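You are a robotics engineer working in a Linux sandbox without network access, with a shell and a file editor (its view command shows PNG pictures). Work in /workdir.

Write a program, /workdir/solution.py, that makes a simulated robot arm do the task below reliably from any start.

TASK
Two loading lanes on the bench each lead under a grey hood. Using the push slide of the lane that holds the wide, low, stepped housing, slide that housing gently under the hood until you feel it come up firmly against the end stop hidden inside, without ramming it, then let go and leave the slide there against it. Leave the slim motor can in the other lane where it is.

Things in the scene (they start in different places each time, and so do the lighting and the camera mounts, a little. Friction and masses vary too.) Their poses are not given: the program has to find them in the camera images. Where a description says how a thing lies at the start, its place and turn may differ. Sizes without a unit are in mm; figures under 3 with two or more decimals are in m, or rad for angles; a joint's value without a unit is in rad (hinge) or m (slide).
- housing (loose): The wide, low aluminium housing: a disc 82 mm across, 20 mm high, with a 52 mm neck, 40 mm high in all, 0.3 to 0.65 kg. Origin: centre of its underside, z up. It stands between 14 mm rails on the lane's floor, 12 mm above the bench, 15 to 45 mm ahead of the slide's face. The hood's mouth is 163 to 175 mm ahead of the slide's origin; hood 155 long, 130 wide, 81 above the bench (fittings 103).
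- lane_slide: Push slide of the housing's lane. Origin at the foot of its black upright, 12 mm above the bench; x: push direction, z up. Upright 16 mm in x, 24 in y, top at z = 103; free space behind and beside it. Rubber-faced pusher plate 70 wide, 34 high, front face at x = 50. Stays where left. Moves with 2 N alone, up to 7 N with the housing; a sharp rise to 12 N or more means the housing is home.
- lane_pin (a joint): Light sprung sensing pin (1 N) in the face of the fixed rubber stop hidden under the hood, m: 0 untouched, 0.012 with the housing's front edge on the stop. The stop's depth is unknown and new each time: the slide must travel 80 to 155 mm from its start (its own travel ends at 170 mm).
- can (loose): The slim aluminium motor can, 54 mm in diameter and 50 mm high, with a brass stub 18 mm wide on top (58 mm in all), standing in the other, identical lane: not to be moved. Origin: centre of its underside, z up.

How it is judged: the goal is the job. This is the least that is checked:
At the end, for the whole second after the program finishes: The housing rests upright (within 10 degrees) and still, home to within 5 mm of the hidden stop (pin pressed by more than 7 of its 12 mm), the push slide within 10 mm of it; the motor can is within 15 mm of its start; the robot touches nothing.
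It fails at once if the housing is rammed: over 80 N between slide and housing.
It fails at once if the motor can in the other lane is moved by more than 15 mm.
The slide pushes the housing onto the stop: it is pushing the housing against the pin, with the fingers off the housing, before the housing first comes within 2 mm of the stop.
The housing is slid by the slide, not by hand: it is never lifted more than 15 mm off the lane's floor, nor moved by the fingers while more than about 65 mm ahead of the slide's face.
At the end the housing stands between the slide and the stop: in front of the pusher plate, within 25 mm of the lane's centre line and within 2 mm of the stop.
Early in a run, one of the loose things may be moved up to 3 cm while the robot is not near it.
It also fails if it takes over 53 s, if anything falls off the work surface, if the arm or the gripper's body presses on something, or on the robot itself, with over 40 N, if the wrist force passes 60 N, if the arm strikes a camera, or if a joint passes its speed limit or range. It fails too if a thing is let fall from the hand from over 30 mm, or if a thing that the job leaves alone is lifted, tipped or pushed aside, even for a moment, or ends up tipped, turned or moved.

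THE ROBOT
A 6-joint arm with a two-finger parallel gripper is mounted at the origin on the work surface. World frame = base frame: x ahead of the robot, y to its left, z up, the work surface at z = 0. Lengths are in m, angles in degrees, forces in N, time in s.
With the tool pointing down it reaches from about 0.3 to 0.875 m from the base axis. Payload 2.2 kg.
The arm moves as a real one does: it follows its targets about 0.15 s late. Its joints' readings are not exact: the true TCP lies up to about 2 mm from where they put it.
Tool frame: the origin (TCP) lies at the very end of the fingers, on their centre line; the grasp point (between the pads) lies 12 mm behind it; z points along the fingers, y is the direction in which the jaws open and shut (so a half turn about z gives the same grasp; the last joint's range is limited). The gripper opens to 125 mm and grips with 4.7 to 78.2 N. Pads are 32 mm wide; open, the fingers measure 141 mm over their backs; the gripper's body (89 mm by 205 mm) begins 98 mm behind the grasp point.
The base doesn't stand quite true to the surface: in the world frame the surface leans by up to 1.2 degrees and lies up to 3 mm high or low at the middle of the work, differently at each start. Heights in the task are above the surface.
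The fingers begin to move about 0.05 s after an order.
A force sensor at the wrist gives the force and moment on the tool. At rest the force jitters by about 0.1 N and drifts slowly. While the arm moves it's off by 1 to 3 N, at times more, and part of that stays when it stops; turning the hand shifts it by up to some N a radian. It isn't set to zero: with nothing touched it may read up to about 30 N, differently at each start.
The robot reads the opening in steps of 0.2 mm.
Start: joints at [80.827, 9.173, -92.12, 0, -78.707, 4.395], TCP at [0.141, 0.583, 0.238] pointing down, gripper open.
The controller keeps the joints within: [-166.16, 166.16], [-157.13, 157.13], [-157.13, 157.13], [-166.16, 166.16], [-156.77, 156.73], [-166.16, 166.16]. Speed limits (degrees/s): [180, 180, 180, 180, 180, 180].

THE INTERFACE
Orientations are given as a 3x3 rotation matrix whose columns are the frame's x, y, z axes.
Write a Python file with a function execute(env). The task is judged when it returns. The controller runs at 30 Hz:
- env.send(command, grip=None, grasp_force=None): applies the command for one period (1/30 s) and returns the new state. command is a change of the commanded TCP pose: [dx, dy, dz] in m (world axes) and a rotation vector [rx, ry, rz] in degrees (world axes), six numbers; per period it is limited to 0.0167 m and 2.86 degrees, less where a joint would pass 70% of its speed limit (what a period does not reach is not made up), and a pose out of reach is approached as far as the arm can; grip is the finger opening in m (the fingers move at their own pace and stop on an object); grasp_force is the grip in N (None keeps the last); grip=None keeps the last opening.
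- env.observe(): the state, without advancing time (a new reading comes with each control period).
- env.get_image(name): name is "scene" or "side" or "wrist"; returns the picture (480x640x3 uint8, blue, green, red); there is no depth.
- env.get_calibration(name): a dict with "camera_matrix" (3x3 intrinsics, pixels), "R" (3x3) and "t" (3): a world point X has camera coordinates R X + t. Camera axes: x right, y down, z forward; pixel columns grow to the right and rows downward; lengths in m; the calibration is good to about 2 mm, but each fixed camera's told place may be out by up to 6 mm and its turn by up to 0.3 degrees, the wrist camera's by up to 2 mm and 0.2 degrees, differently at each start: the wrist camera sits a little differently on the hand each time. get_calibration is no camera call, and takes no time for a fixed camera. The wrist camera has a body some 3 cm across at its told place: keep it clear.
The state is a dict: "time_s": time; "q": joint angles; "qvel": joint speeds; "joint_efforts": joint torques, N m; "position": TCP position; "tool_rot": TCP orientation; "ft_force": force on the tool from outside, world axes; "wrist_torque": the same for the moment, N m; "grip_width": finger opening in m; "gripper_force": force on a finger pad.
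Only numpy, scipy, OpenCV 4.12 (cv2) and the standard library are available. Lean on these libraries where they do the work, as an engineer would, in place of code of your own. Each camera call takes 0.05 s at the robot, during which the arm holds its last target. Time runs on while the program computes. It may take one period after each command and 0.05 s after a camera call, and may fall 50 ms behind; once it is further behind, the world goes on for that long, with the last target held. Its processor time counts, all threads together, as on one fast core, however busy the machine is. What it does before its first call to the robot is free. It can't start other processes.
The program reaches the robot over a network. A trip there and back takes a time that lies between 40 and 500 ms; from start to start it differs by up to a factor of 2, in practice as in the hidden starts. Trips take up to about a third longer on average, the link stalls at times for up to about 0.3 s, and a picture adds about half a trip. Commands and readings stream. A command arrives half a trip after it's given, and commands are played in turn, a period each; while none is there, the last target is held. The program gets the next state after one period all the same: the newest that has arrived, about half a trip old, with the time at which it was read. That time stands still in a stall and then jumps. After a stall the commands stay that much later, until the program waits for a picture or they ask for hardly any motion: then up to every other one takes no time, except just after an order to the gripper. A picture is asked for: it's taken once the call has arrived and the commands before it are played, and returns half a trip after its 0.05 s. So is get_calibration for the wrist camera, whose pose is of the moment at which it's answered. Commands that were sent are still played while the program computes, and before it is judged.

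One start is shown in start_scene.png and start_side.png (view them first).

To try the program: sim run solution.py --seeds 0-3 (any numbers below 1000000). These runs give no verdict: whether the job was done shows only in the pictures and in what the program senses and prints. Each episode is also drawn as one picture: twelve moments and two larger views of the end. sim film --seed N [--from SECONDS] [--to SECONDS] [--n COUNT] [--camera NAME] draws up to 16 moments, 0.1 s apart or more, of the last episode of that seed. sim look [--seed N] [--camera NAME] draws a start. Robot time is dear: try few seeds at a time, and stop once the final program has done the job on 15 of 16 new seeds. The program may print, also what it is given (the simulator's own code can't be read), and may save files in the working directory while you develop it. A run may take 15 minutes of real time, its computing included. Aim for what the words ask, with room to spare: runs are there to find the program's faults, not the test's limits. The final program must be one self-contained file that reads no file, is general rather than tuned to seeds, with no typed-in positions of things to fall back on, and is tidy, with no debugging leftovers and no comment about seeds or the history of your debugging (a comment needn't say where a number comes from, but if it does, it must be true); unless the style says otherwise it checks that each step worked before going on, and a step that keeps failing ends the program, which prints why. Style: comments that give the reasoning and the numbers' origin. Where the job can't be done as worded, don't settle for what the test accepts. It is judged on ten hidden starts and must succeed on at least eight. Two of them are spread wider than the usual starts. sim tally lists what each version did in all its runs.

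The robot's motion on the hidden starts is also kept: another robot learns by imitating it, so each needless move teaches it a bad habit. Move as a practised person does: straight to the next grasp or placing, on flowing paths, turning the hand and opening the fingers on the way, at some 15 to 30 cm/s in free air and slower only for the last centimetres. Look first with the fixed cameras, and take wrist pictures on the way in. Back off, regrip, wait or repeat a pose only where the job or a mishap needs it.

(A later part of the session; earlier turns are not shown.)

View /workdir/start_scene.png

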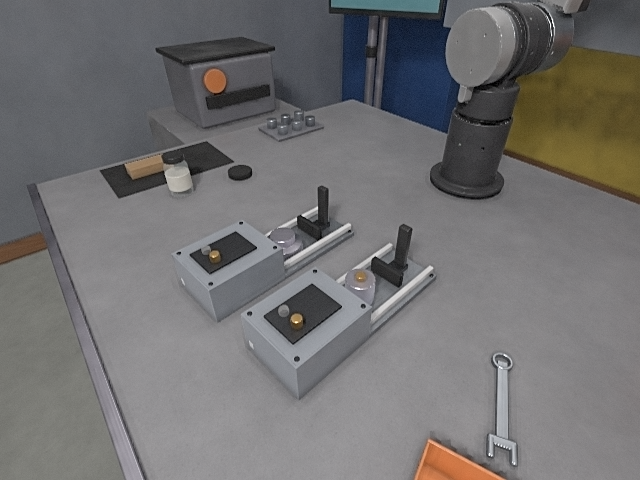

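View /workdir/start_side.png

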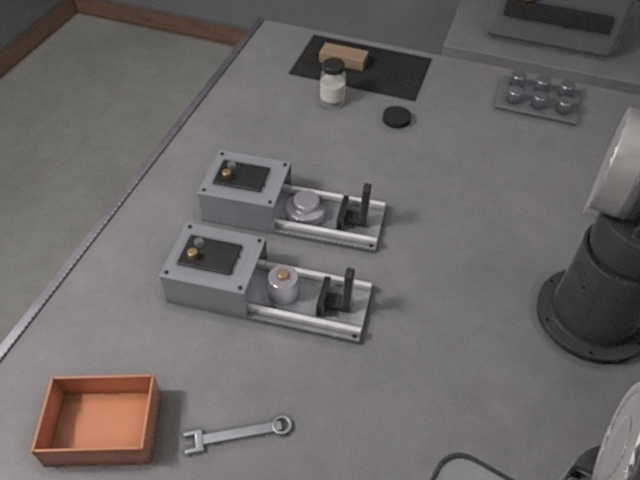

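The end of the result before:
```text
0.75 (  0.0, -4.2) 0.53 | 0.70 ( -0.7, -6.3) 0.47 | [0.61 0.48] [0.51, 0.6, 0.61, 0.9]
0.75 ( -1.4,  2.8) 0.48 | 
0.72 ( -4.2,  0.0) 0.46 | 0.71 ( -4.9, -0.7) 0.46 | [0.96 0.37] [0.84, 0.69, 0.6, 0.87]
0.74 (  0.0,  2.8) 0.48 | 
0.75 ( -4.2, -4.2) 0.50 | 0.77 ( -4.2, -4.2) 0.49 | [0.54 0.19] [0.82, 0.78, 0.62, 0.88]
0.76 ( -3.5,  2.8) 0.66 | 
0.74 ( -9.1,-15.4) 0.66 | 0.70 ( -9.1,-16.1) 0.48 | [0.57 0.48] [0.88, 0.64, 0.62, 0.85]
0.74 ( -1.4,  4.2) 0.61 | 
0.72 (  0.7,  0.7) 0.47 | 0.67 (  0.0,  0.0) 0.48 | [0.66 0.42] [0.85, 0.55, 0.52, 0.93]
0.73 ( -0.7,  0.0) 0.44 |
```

```bash
cd /workdir; sed -n 1,75p solution.py; echo ...; sed -n '/^def engage/,$p' solution.py; python3 -m pyflakes solution.py 2>/dev/null; sim run solution.py --seeds 3000-3007
```

```text
"""Slide the stepped housing onto the hidden stop with its lane's push slide.

1. The fixed cameras find both hoods, and so both lanes. The lane that shows the
   can's brass stub is left alone.
2. The hand goes to a point above and behind the other lane's slide, closing its
   fingers on the way. A wrist picture there fixes the lane's line and the slide.
3. The closed fingers come down behind the upright and push it along the lane:
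   steadily while the stop cannot yet be reached, then at a creep until it is felt.
   Pushing rather than gripping leaves the slide free across the lane, so a small
   error in heading cannot bind it, and drawing back cannot drag it off the stop.
4. The hand draws back and up; a wrist picture checks that the slide stayed.

Units are m, s, N and rad. A lane frame has x along the push and z up from the bench.
"""
from collections import deque, namedtuple

import cv2
import numpy as np
from scipy.spatial.transform import Rotation

DT = 1 / 30
TRIES = 3

# Geometry from the task's description.
HOOD_SIZE = (0.155, 0.130)
MOUTH_AHEAD = 0.169              # of the slide's origin: the middle of 163..175 mm
UPRIGHT_SIZE = (0.016, 0.024)
UPRIGHT_TOP = 0.115              # 12 mm floor + 103 mm
RAIL_TOP = 0.026                 # 12 mm floor + 14 mm
STUB_TOP = 0.070                 # 12 mm floor + 58 mm can
STUB_RADIUS = 0.009
TRAVEL_MIN, TRAVEL_MAX = 0.080, 0.155
TCP_BEHIND = 0.024               # TCP to slide origin in contact: half a pad + half the upright

# Geometry measured in the cameras' pictures.
HOOD_TOP = 0.082                 # between the lid and the dark plate lying on it
PLATE_SIZE = (0.085, 0.070)      # centred on the lid
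KNOB_AT, KNOB_HEIGHT = (0.032, 0.018), 0.097   # the brass knob, from the lid's centre
RAIL_Y, RAIL_WIDTH = 0.050, 0.010
PUSHER_X, PUSHER_SIZE, PUSHER_TOP = 0.044, (0.012, 0.070), 0.048

# Vision. The scores quoted were measured in the cameras' pictures under varied lighting.
FAR_PIXEL, NEAR_PIXEL = 0.0015, 0.0007   # about a fixed camera's and the wrist camera's pixel
# The change of log brightness per pixel that counts as half an edge; it is larger from
# near by, where the floor's brush marks show.
FAR_FAINT, NEAR_FAINT = 0.02, 0.05
SPOT_PIXEL = 0.003               # a third of the stub's radius
BRASS_MIN = 0.02                 # the stub scores 0.035 or more, the housing 0.013 or less
HOOD_MIN = 0.2                   # hoods score 0.23 to 0.67, other things up to 0.16
PART_MIN = 0.35                  # the rails and the slide's parts score about 0.5 or more

# Where the hand goes, in the slide's frame. From the viewpoint the wrist camera looks
# almost straight down on the upright, so an error in the bench's height hardly shifts
# it, and the fingertips pass 55 mm above either lane's upright on the way there.
VIEW_X, VIEW_Z = -0.058, 0.170
PUSH_Z = 0.080                   # 35 mm of finger on the upright, 30 mm above the pusher
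FINGER_GAP = 0.002               # closed, but not squeezing each other
MIN_RADIUS = 0.32                # the arm reaches inward to about 0.3 m

FREE_SPEED = 0.28
DESCENT_SPEED = 0.16
PUSH_SPEED = 0.05                # meets the upright and the housing with a few N
ACCELERATION = 0.5
# Against the stop the arm yields by about 2 N/mm (measured). With the arm's lag and the
# slowest link (0.15 + 0.5 s), this creep adds some 16 N before a halt takes effect.
CREEP_SPEED = 0.012
HALT_FORCE = 9.0                 # above the 7 N of sliding and the pin's 1 N
HOME_FORCE = 13.0                # the task's 12 N, and 1 N for the sensor
FORCE_LIMIT = 25.0               # halt whatever the cause, well under the wrist's 60 N
TRAVEL_SLACK = 0.008             # the wrist camera's error and the TCP's, twice over
STAY_TOLERANCE = 0.007           # felt and seen travel differ by up to about 4 mm (measured)


class TaskError(Exception):
    """A step has failed for good."""
...
def engage(arm, slide, travel):
    """Swing down behind the upright, now at this travel, and push on without a halt.

    Ends at creep speed short of the nearest possible stop. False if something is in the way.
    """
    contact = travel - TCP_BEHIND
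    level = slide.point(contact - 0.010, 0, PUSH_Z)
    corner = slide.point(slide.along(arm.position), 0, PUSH_Z)
    swing = bezier(arm.position, corner + [0, 0, 0.02], corner, level)
    creep_from = max(TRAVEL_MIN - TRAVEL_SLACK - TCP_BEHIND, contact - 0.005)
    run = bezier(level, slide.point(creep_from, 0, PUSH_Z))[1:]
    speeds = np.r_[np.interp(swing[:, 2], [PUSH_Z, PUSH_Z + 0.03], [PUSH_SPEED, DESCENT_SPEED]),
                   np.full(len(run), PUSH_SPEED)]
    return arm.follow(np.vstack([swing, run]), speeds, hand_rotation(slide),
                      end_speed=CREEP_SPEED, turn_share=0.4, guard=FORCE_LIMIT)


def creep_to_stop(arm, slide):
    """Push on slowly until the slide stands firm; False if it never does.

    The stop shows twice: the force rises, and the TCP stands although its target goes on.
    Asking for both keeps the sensor's error and the friction from passing for the stop.
    """
    farthest = TRAVEL_MAX + TRAVEL_SLACK - TCP_BEHIND
    readings = deque(maxlen=7)                 # (time, TCP along the lane) over some 0.2 s
    silent = 0
    # The target runs ahead of the TCP by the arm's lag and give, some 20 mm at the most.
    while slide.along(arm.state["position"]) < farthest and slide.along(arm.position) < farthest + 0.020:
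        # No advance while the link is stalled: it would be made blind.
        arm.step(arm.position + slide.ahead * (CREEP_SPEED * DT if silent < 3 else 0.0))
        if readings and arm.state["time_s"] == readings[-1][0]:
            silent += 1
            continue
        silent = 0
        readings.append((arm.state["time_s"], slide.along(arm.state["position"])))
        elapsed, advance = np.subtract(readings[-1], readings[0])
        standing = advance < 0.4 * CREEP_SPEED * elapsed
        if (standing and -arm.force @ slide.ahead > HALT_FORCE) or np.linalg.norm(arm.force) > FORCE_LIMIT:
            # The commands still under way press on: only the stop turns them into force.
            arm.hold(0.3)
            if -arm.force @ slide.ahead > HOME_FORCE:
                return True
            if np.linalg.norm(arm.force) > FORCE_LIMIT:
                return False
    return False


def withdraw(arm, slide, travel):
    """Back off along the lane until the fingers are clear, then curve up to the viewpoint."""
    corner = slide.point(travel + VIEW_X, 0, arm.position[2])
    path = bezier(arm.position, corner, corner, slide.point(travel + VIEW_X, 0, VIEW_Z))
    arm.follow(path, DESCENT_SPEED)


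def seat_housing(arm, slide):
    """Push the slide home, let go and check; a push that did not seat it is repeated."""
    travel = 0.0
    for _ in range(TRIES):
        firm = engage(arm, slide, travel) and creep_to_stop(arm, slide)
        force = -arm.force @ slide.ahead
        felt = max(slide.along(arm.state["position"]) + TCP_BEHIND, travel)
        withdraw(arm, slide, felt)
        if felt >= TRAVEL_MAX + TRAVEL_SLACK:
            raise TaskError("no stop was felt within the slide's travel")
        score, seen = fit(arm.wrist_view(), UPRIGHT, [slide.moved(felt)], (0.015, 0.005))
        # The slide cannot have gone on beyond the stop, so such a sighting is a mismatch.
        sighted = score > PART_MIN and slide.along(seen.point()) < felt + STAY_TOLERANCE
        travel = slide.along(seen.point()) if sighted else felt
        if not firm:
            problem = f"no firm stop ahead of the slide was felt (at {felt * 1000:.0f} mm)"
        elif felt < TRAVEL_MIN - TRAVEL_SLACK:
            problem = f"the slide is blocked at {felt * 1000:.0f} mm, short of any possible stop"
        elif travel < felt - STAY_TOLERANCE:
            problem = f"the slide stands {(felt - travel) * 1000:.0f} mm short of where the stop was felt"
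        else:
            check = f"seen left at {travel * 1000:.1f} mm" if sighted else "not seen afterwards"
            print(f"Housing home: {force:.1f} N at {felt * 1000:.1f} mm of travel; slide {check}.")
            return
        print(f"Not seated: {problem}.")
    raise TaskError(problem)


def execute(env):
    try:
        guess = find_housing_lane(env)
        arm = Arm(env)
        go_to_viewpoint(arm, guess)
        seat_housing(arm, locate_slide(arm, guess))
    except TaskError as error:
        print(f"Stopped: {error}.")
seed 3000: ran (15.46 s, 0.12 s of it while the program computed)
  peaks (forces smoothed over 0.04 s; joint_speed as a share of its limit): {'wrist_N': 22.07, 'joint_speed': 0.28}
  printed:
    Housing home: 16.1 N at 116.2 mm of travel; slide seen left at 115.5 mm.
seed 3001: ran (14.52 s, 0.1 s of it while the program computed)
  peaks (forces smoothed over 0.04 s; joint_speed as a share of its limit): {'wrist_N': 20.65, 'joint_speed': 0.27}
  printed:
    Housing home: 15.6 N at 111.8 mm of travel; slide seen left at 110.4 mm.
seed 3002: ran (17.67 s, 0.2 s of it while the program computed)
  peaks (forces smoothed over 0.04 s; joint_speed as a share of its limit): {'wrist_N': 23.22, 'joint_speed': 0.28}
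  printed:
    Housing home: 15.2 N at 144.1 mm of travel; slide seen left at 142.7 mm.
seed 3003: ran (16.45 s, 0.15 s of it while the program computed)
  peaks (forces smoothed over 0.04 s; joint_speed as a share of its limit): {'wrist_N': 23.36, 'joint_speed': 0.17}
  printed:
    Housing home: 17.2 N at 144.2 mm of travel; slide seen left at 142.8 mm.
seed 3004: ran (15.86 s, 0.3 s of it while the program computed)
  peaks (forces smoothed over 0.04 s; joint_speed as a share of its limit): {'wrist_N': 23.91, 'joint_speed': 0.18}
  printed:
    Housing home: 16.2 N at 135.8 mm of travel; slide seen left at 135.1 mm.
seed 3005: ran (16.57 s, 0.35 s of it while the program computed)
  peaks (forces smoothed over 0.04 s; joint_speed as a share of its limit): {'wrist_N': 19.44, 'joint_speed': 0.27}
  printed:
    Housing home: 15.7 N at 132.8 mm of travel; slide seen left at 132.1 mm.
seed 3006: ran (17.81 s, 0.12 s of it while the program computed)
  peaks (forces smoothed over 0.04 s; joint_speed as a share of its limit): {'wrist_N': 19.63, 'joint_speed': 0.28}
  printed:
    Housing home: 14.8 N at 147.3 mm of travel; slide seen left at 146.6 mm.
seed 3007: ran (15.82 s, 0.13 s of it while the program computed)
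  peaks (forces smoothed over 0.04 s; joint_speed as a share of its limit): {'wrist_N': 21.88, 'joint_speed': 0.26}
  printed:
    Housing home: 16.3 N at 122.3 mm of travel; slide seen left at 120.9 mm.
seed 3000 drawn, picture: /workdir/pics/film_19_3000.png
seed 3001 drawn, picture: /workdir/pics/film_19_3001.png
seed 3002 drawn, picture: /workdir/pics/film_19_3002.png
seed 3003 drawn, picture: /workdir/pics/film_19_3003.png
seed 3004 drawn, picture: /workdir/pics/film_19_3004.png
seed 3005 drawn, picture: /workdir/pics/film_19_3005.png
seed 3006 drawn, picture: /workdir/pics/film_19_3006.png
seed 3007 drawn, picture: /workdir/pics/film_19_3007.png
8 run
```

```bash
cd /workdir; sim run solution.py --seeds 3008-3015 | grep -v drawn; python3 - <<'E'
import cv2,glob,numpy as np
for k,r in enumerate((range(3000,3008),range(3008,3016))):
    t=[]
    for s in r:
        im=cv2.imread(glob.glob(f"pics/film_*_{s}.png")[0])
        a=np.hstack([cv2.resize(im[:225,:300],(450,338)),cv2.resize(im[675:],(900,338))]);a=np.hstack([a[:,60:400],a[:,560:790],a[:,930:1290]])
        cv2.putText(a,str(s),(5,330),0,.8,(0,255,255),2);t.append(a)
    cv2.imwrite(f"m{k+1}.png",np.hstack([np.vstack(t[:4]),np.vstack(t[4:])]))
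E
```

View /workdir/m1.png

View /workdir/m2.png

```text
seed 3008: ran (13.42 s, 0.14 s of it while the program computed)
  peaks (forces smoothed over 0.04 s; joint_speed as a share of its limit): {'wrist_N': 22.21, 'joint_speed': 0.23}
  printed:
    Housing home: 16.2 N at 99.8 mm of travel; slide seen left at 98.4 mm.
seed 3009: ran (16.58 s, 0.12 s of it while the program computed)
  peaks (forces smoothed over 0.04 s; joint_speed as a share of its limit): {'wrist_N': 21.93, 'joint_speed': 0.18}
  printed:
    Housing home: 16.4 N at 142.6 mm of travel; slide seen left at 140.5 mm.
seed 3010: ran (17.77 s, 0.13 s of it while the program computed)
  peaks (forces smoothed over 0.04 s; joint_speed as a share of its limit): {'wrist_N': 24.51, 'joint_speed': 0.25}
  printed:
    Housing home: 15.9 N at 141.9 mm of travel; slide seen left at 141.2 mm.
seed 3011: ran (13.82 s, 0.14 s of it while the program computed)
  peaks (forces smoothed over 0.04 s; joint_speed as a share of its limit): {'wrist_N': 23.53, 'joint_speed': 0.18}
  printed:
    Housing home: 16.7 N at 113.8 mm of travel; slide seen left at 115.2 mm.
seed 3012: ran (16.72 s, 0.13 s of it while the program computed)
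  peaks (forces smoothed over 0.04 s; joint_speed as a share of its limit): {'wrist_N': 18.36, 'joint_speed': 0.27}
  printed:
    Housing home: 16.5 N at 135.0 mm of travel; slide seen left at 133.6 mm.
seed 3013: ran (15.45 s, 0.13 s of it while the program computed)
  peaks (forces smoothed over 0.04 s; joint_speed as a share of its limit): {'wrist_N': 17.95, 'joint_speed': 0.28}
  printed:
    Housing home: 15.6 N at 112.0 mm of travel; slide seen left at 110.6 mm.
seed 3014: ran (14.3 s, 0.12 s of it while the program computed)
  peaks (forces smoothed over 0.04 s; joint_speed as a share of its limit): {'wrist_N': 17.64, 'joint_speed': 0.28}
  printed:
    Housing home: 15.1 N at 103.2 mm of travel; slide seen left at 101.8 mm.
seed 3015: ran (15.47 s, 0.11 s of it while the program computed)
  peaks (forces smoothed over 0.04 s; joint_speed as a share of its limit): {'wrist_N': 22.84, 'joint_speed': 0.27}
  printed:
    Housing home: 15.4 N at 113.9 mm of travel; slide seen left at 112.5 mm.
8 run
```

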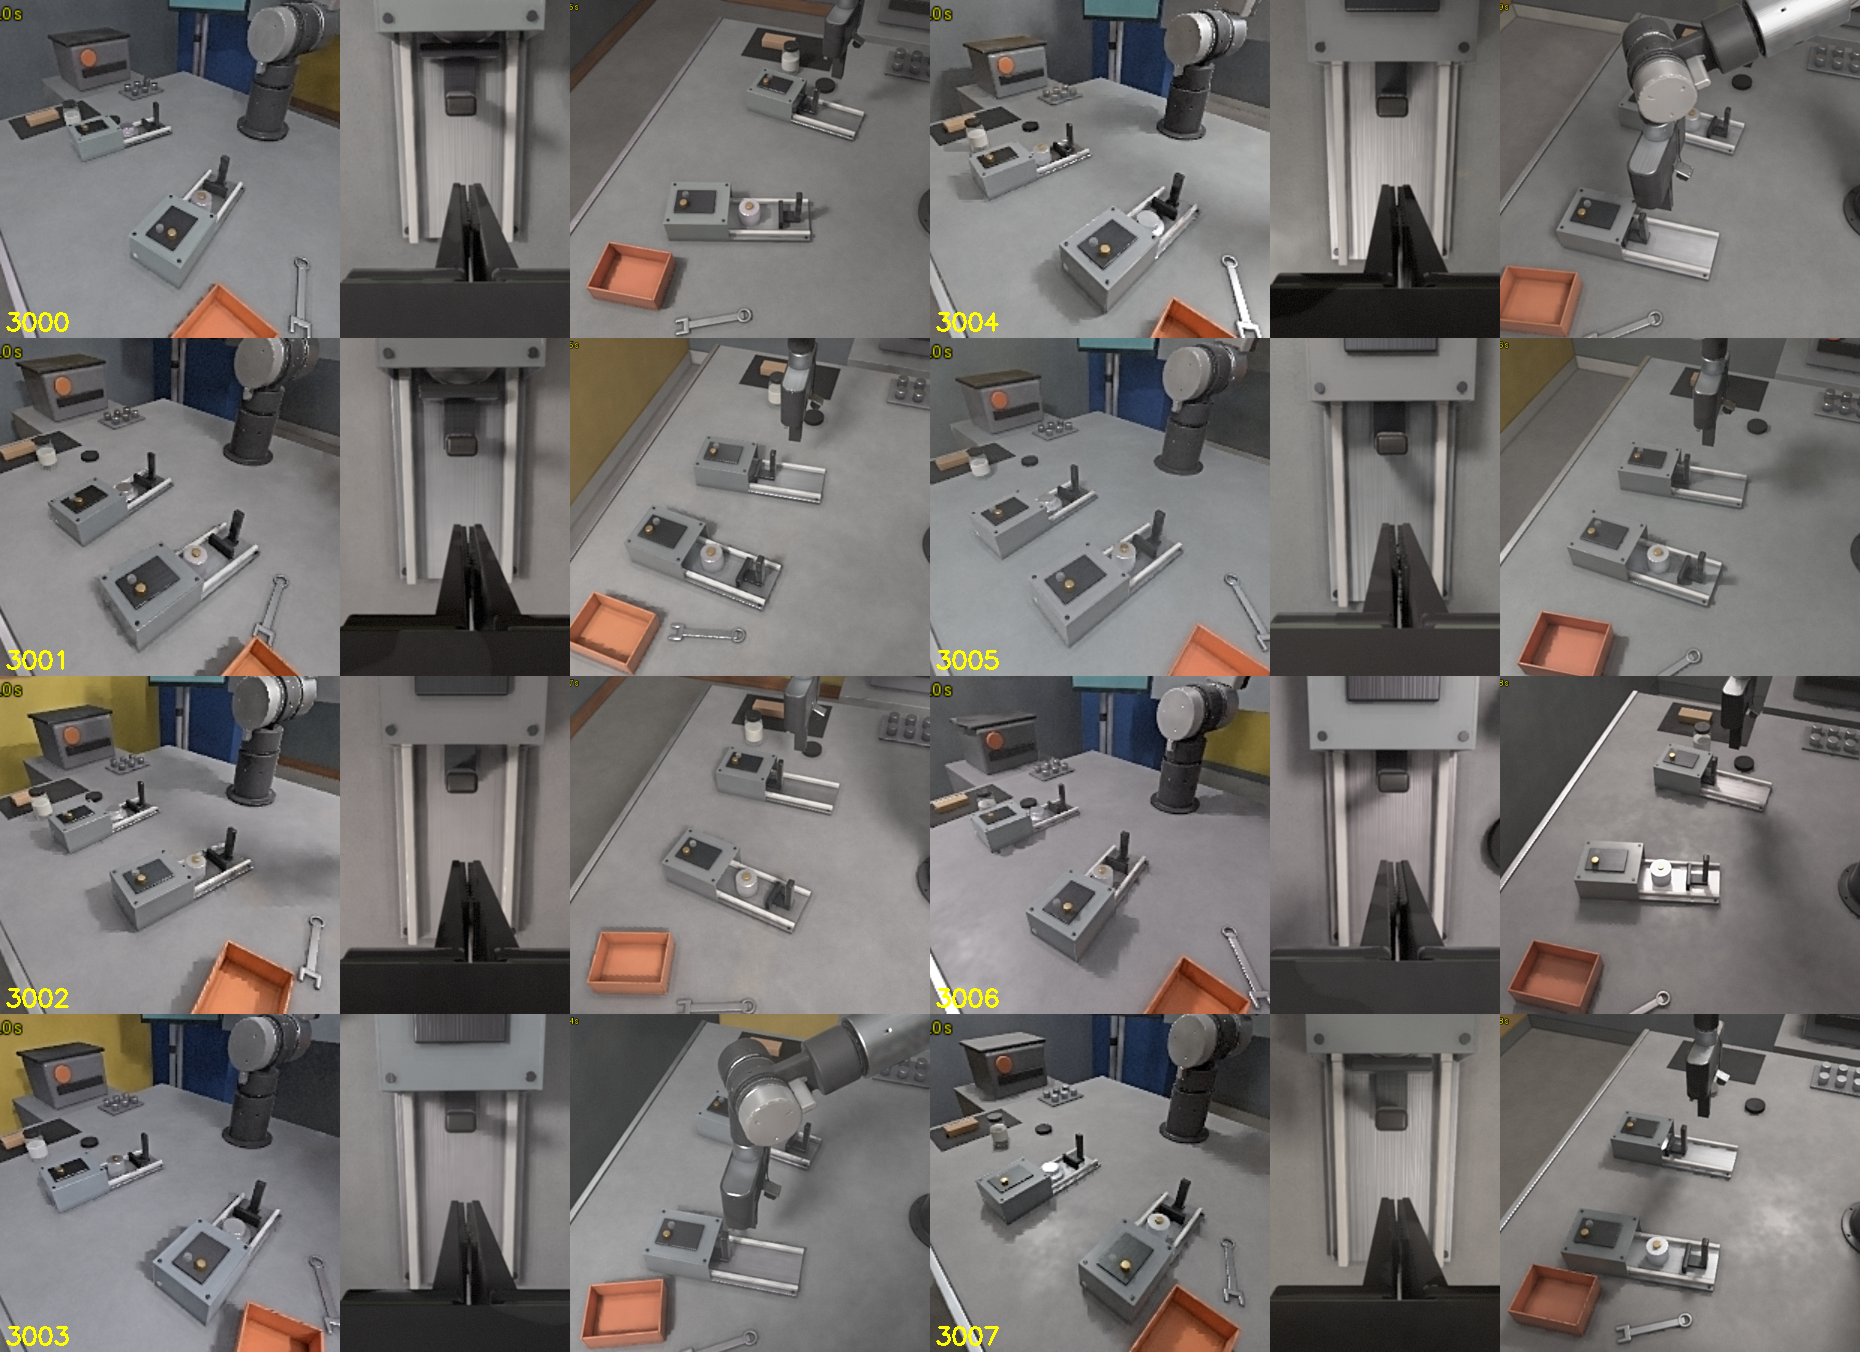

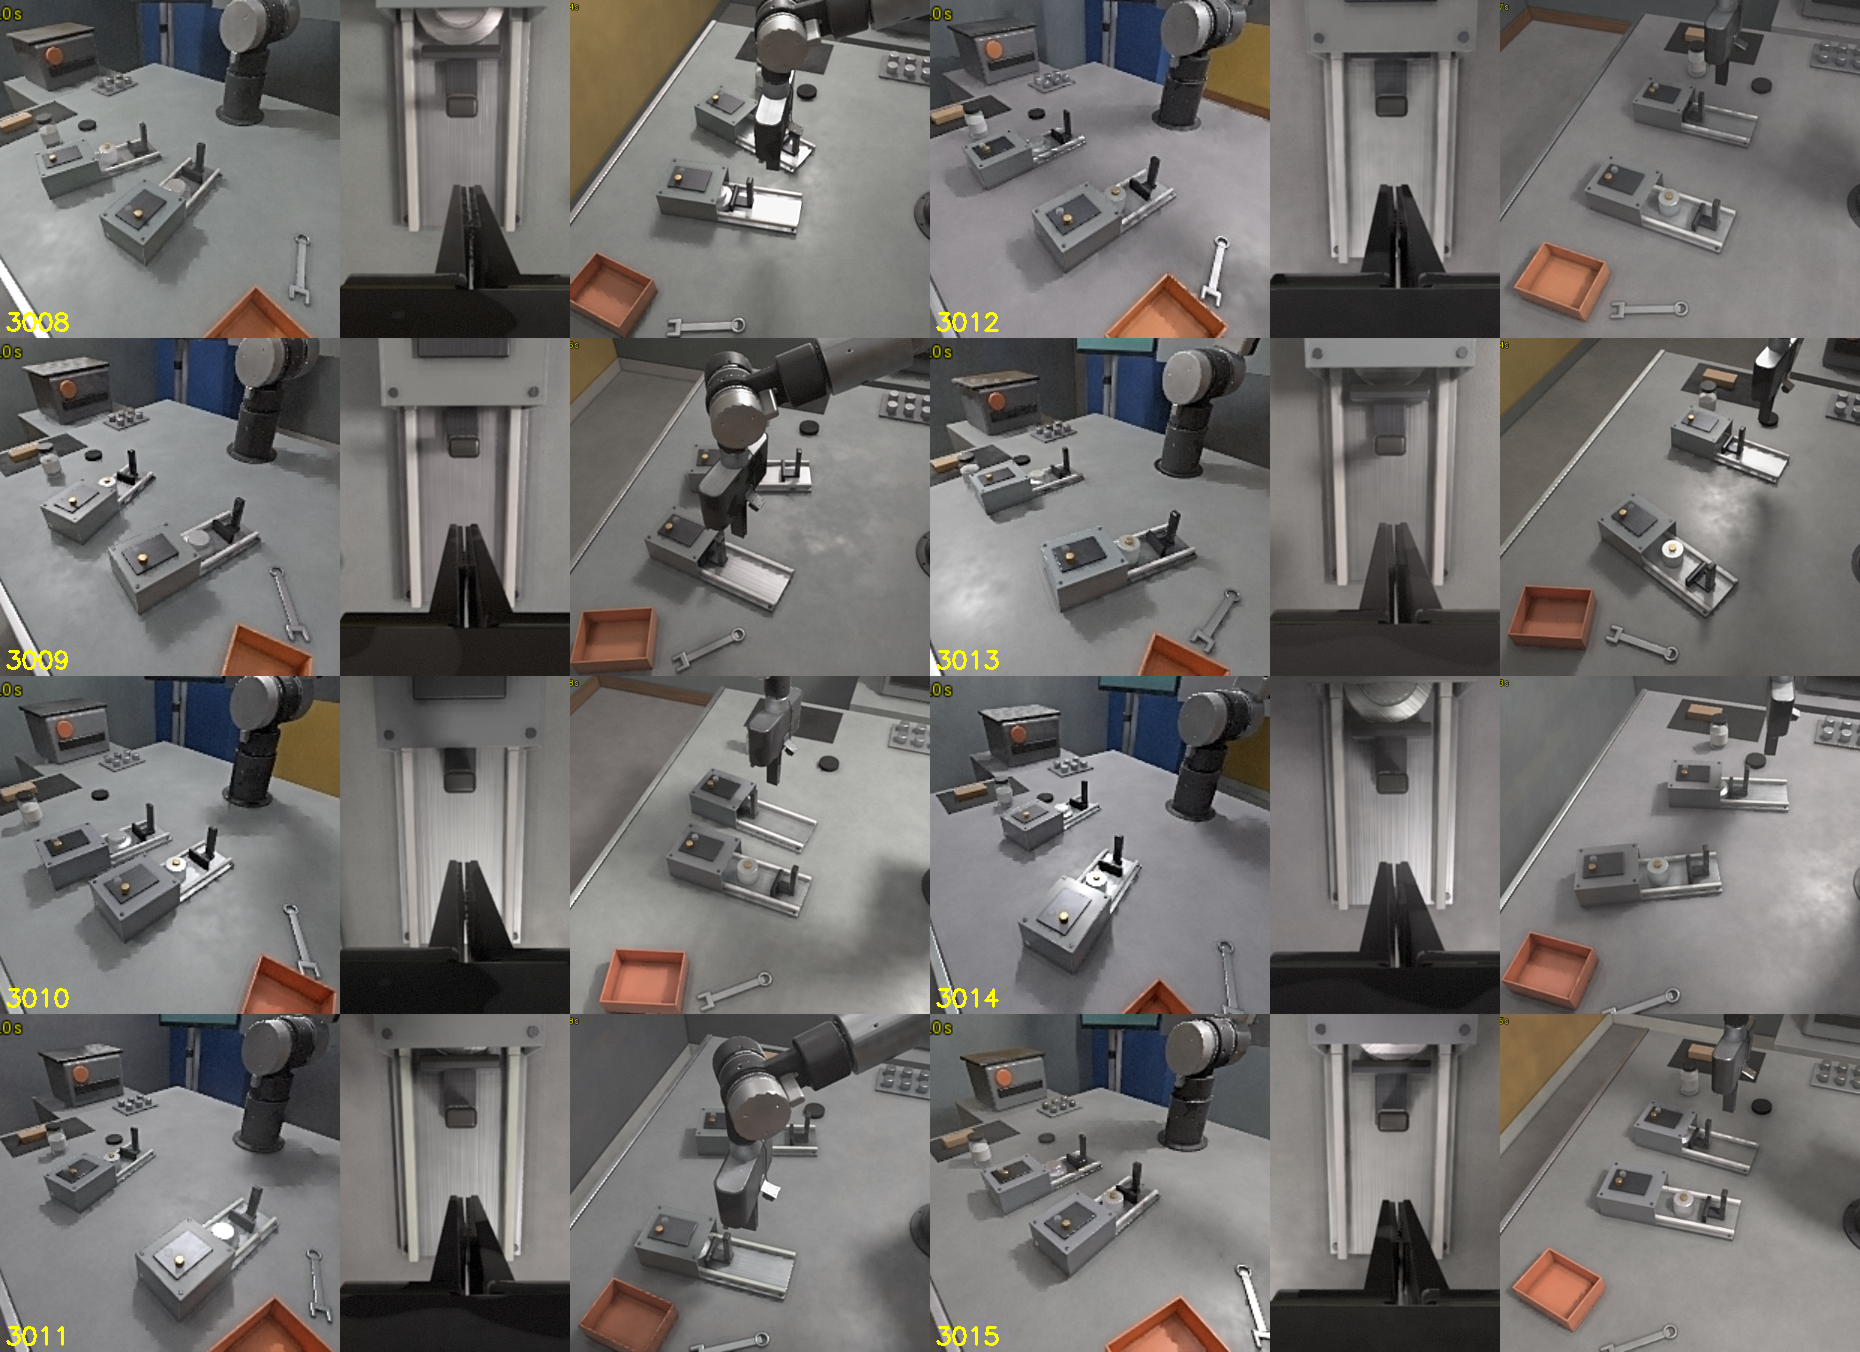

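```bash
cd /workdir; sim tally; rm -rf dev.py edit.py wrap.txt t1.py t2.py t3.py an.py geo.py geo2.py rect.py grab.py explore.py m1.png m2.png looks data __pycache__; ls; grep -nE "open\(|seed|pickle" solution.py
```

```text
version 1, grab.py: 2 runs, on seeds 0-1; peak wrist force 1 N, highest fall 0 mm, largest shift of a thing to be left alone 0 mm
version 2, explore.py: 1 runs, on seeds 1; peak wrist force 26 N, highest fall 0 mm, largest shift of a thing to be left alone 0 mm
version 3, dev.py: 3 runs, on seeds 102,111,119; peak wrist force 37 N, highest fall 0 mm, largest shift of a thing to be left alone 0 mm
version 4, solution.py: 4 runs, on seeds 2000-2003; peak wrist force 23 N, highest fall 0 mm, largest shift of a thing to be left alone 0 mm
version 5, dev.py: 1 runs, on seeds 2001; peak wrist force 22 N, highest fall 0 mm, largest shift of a thing to be left alone 0 mm
version 6, solution.py as it stands: 16 runs, on seeds 3000-3015; peak wrist force 24 N, highest fall 0 mm, largest shift of a thing to be left alone 0 mm
pics
solution.py
start_scene.png
start_side.png
```

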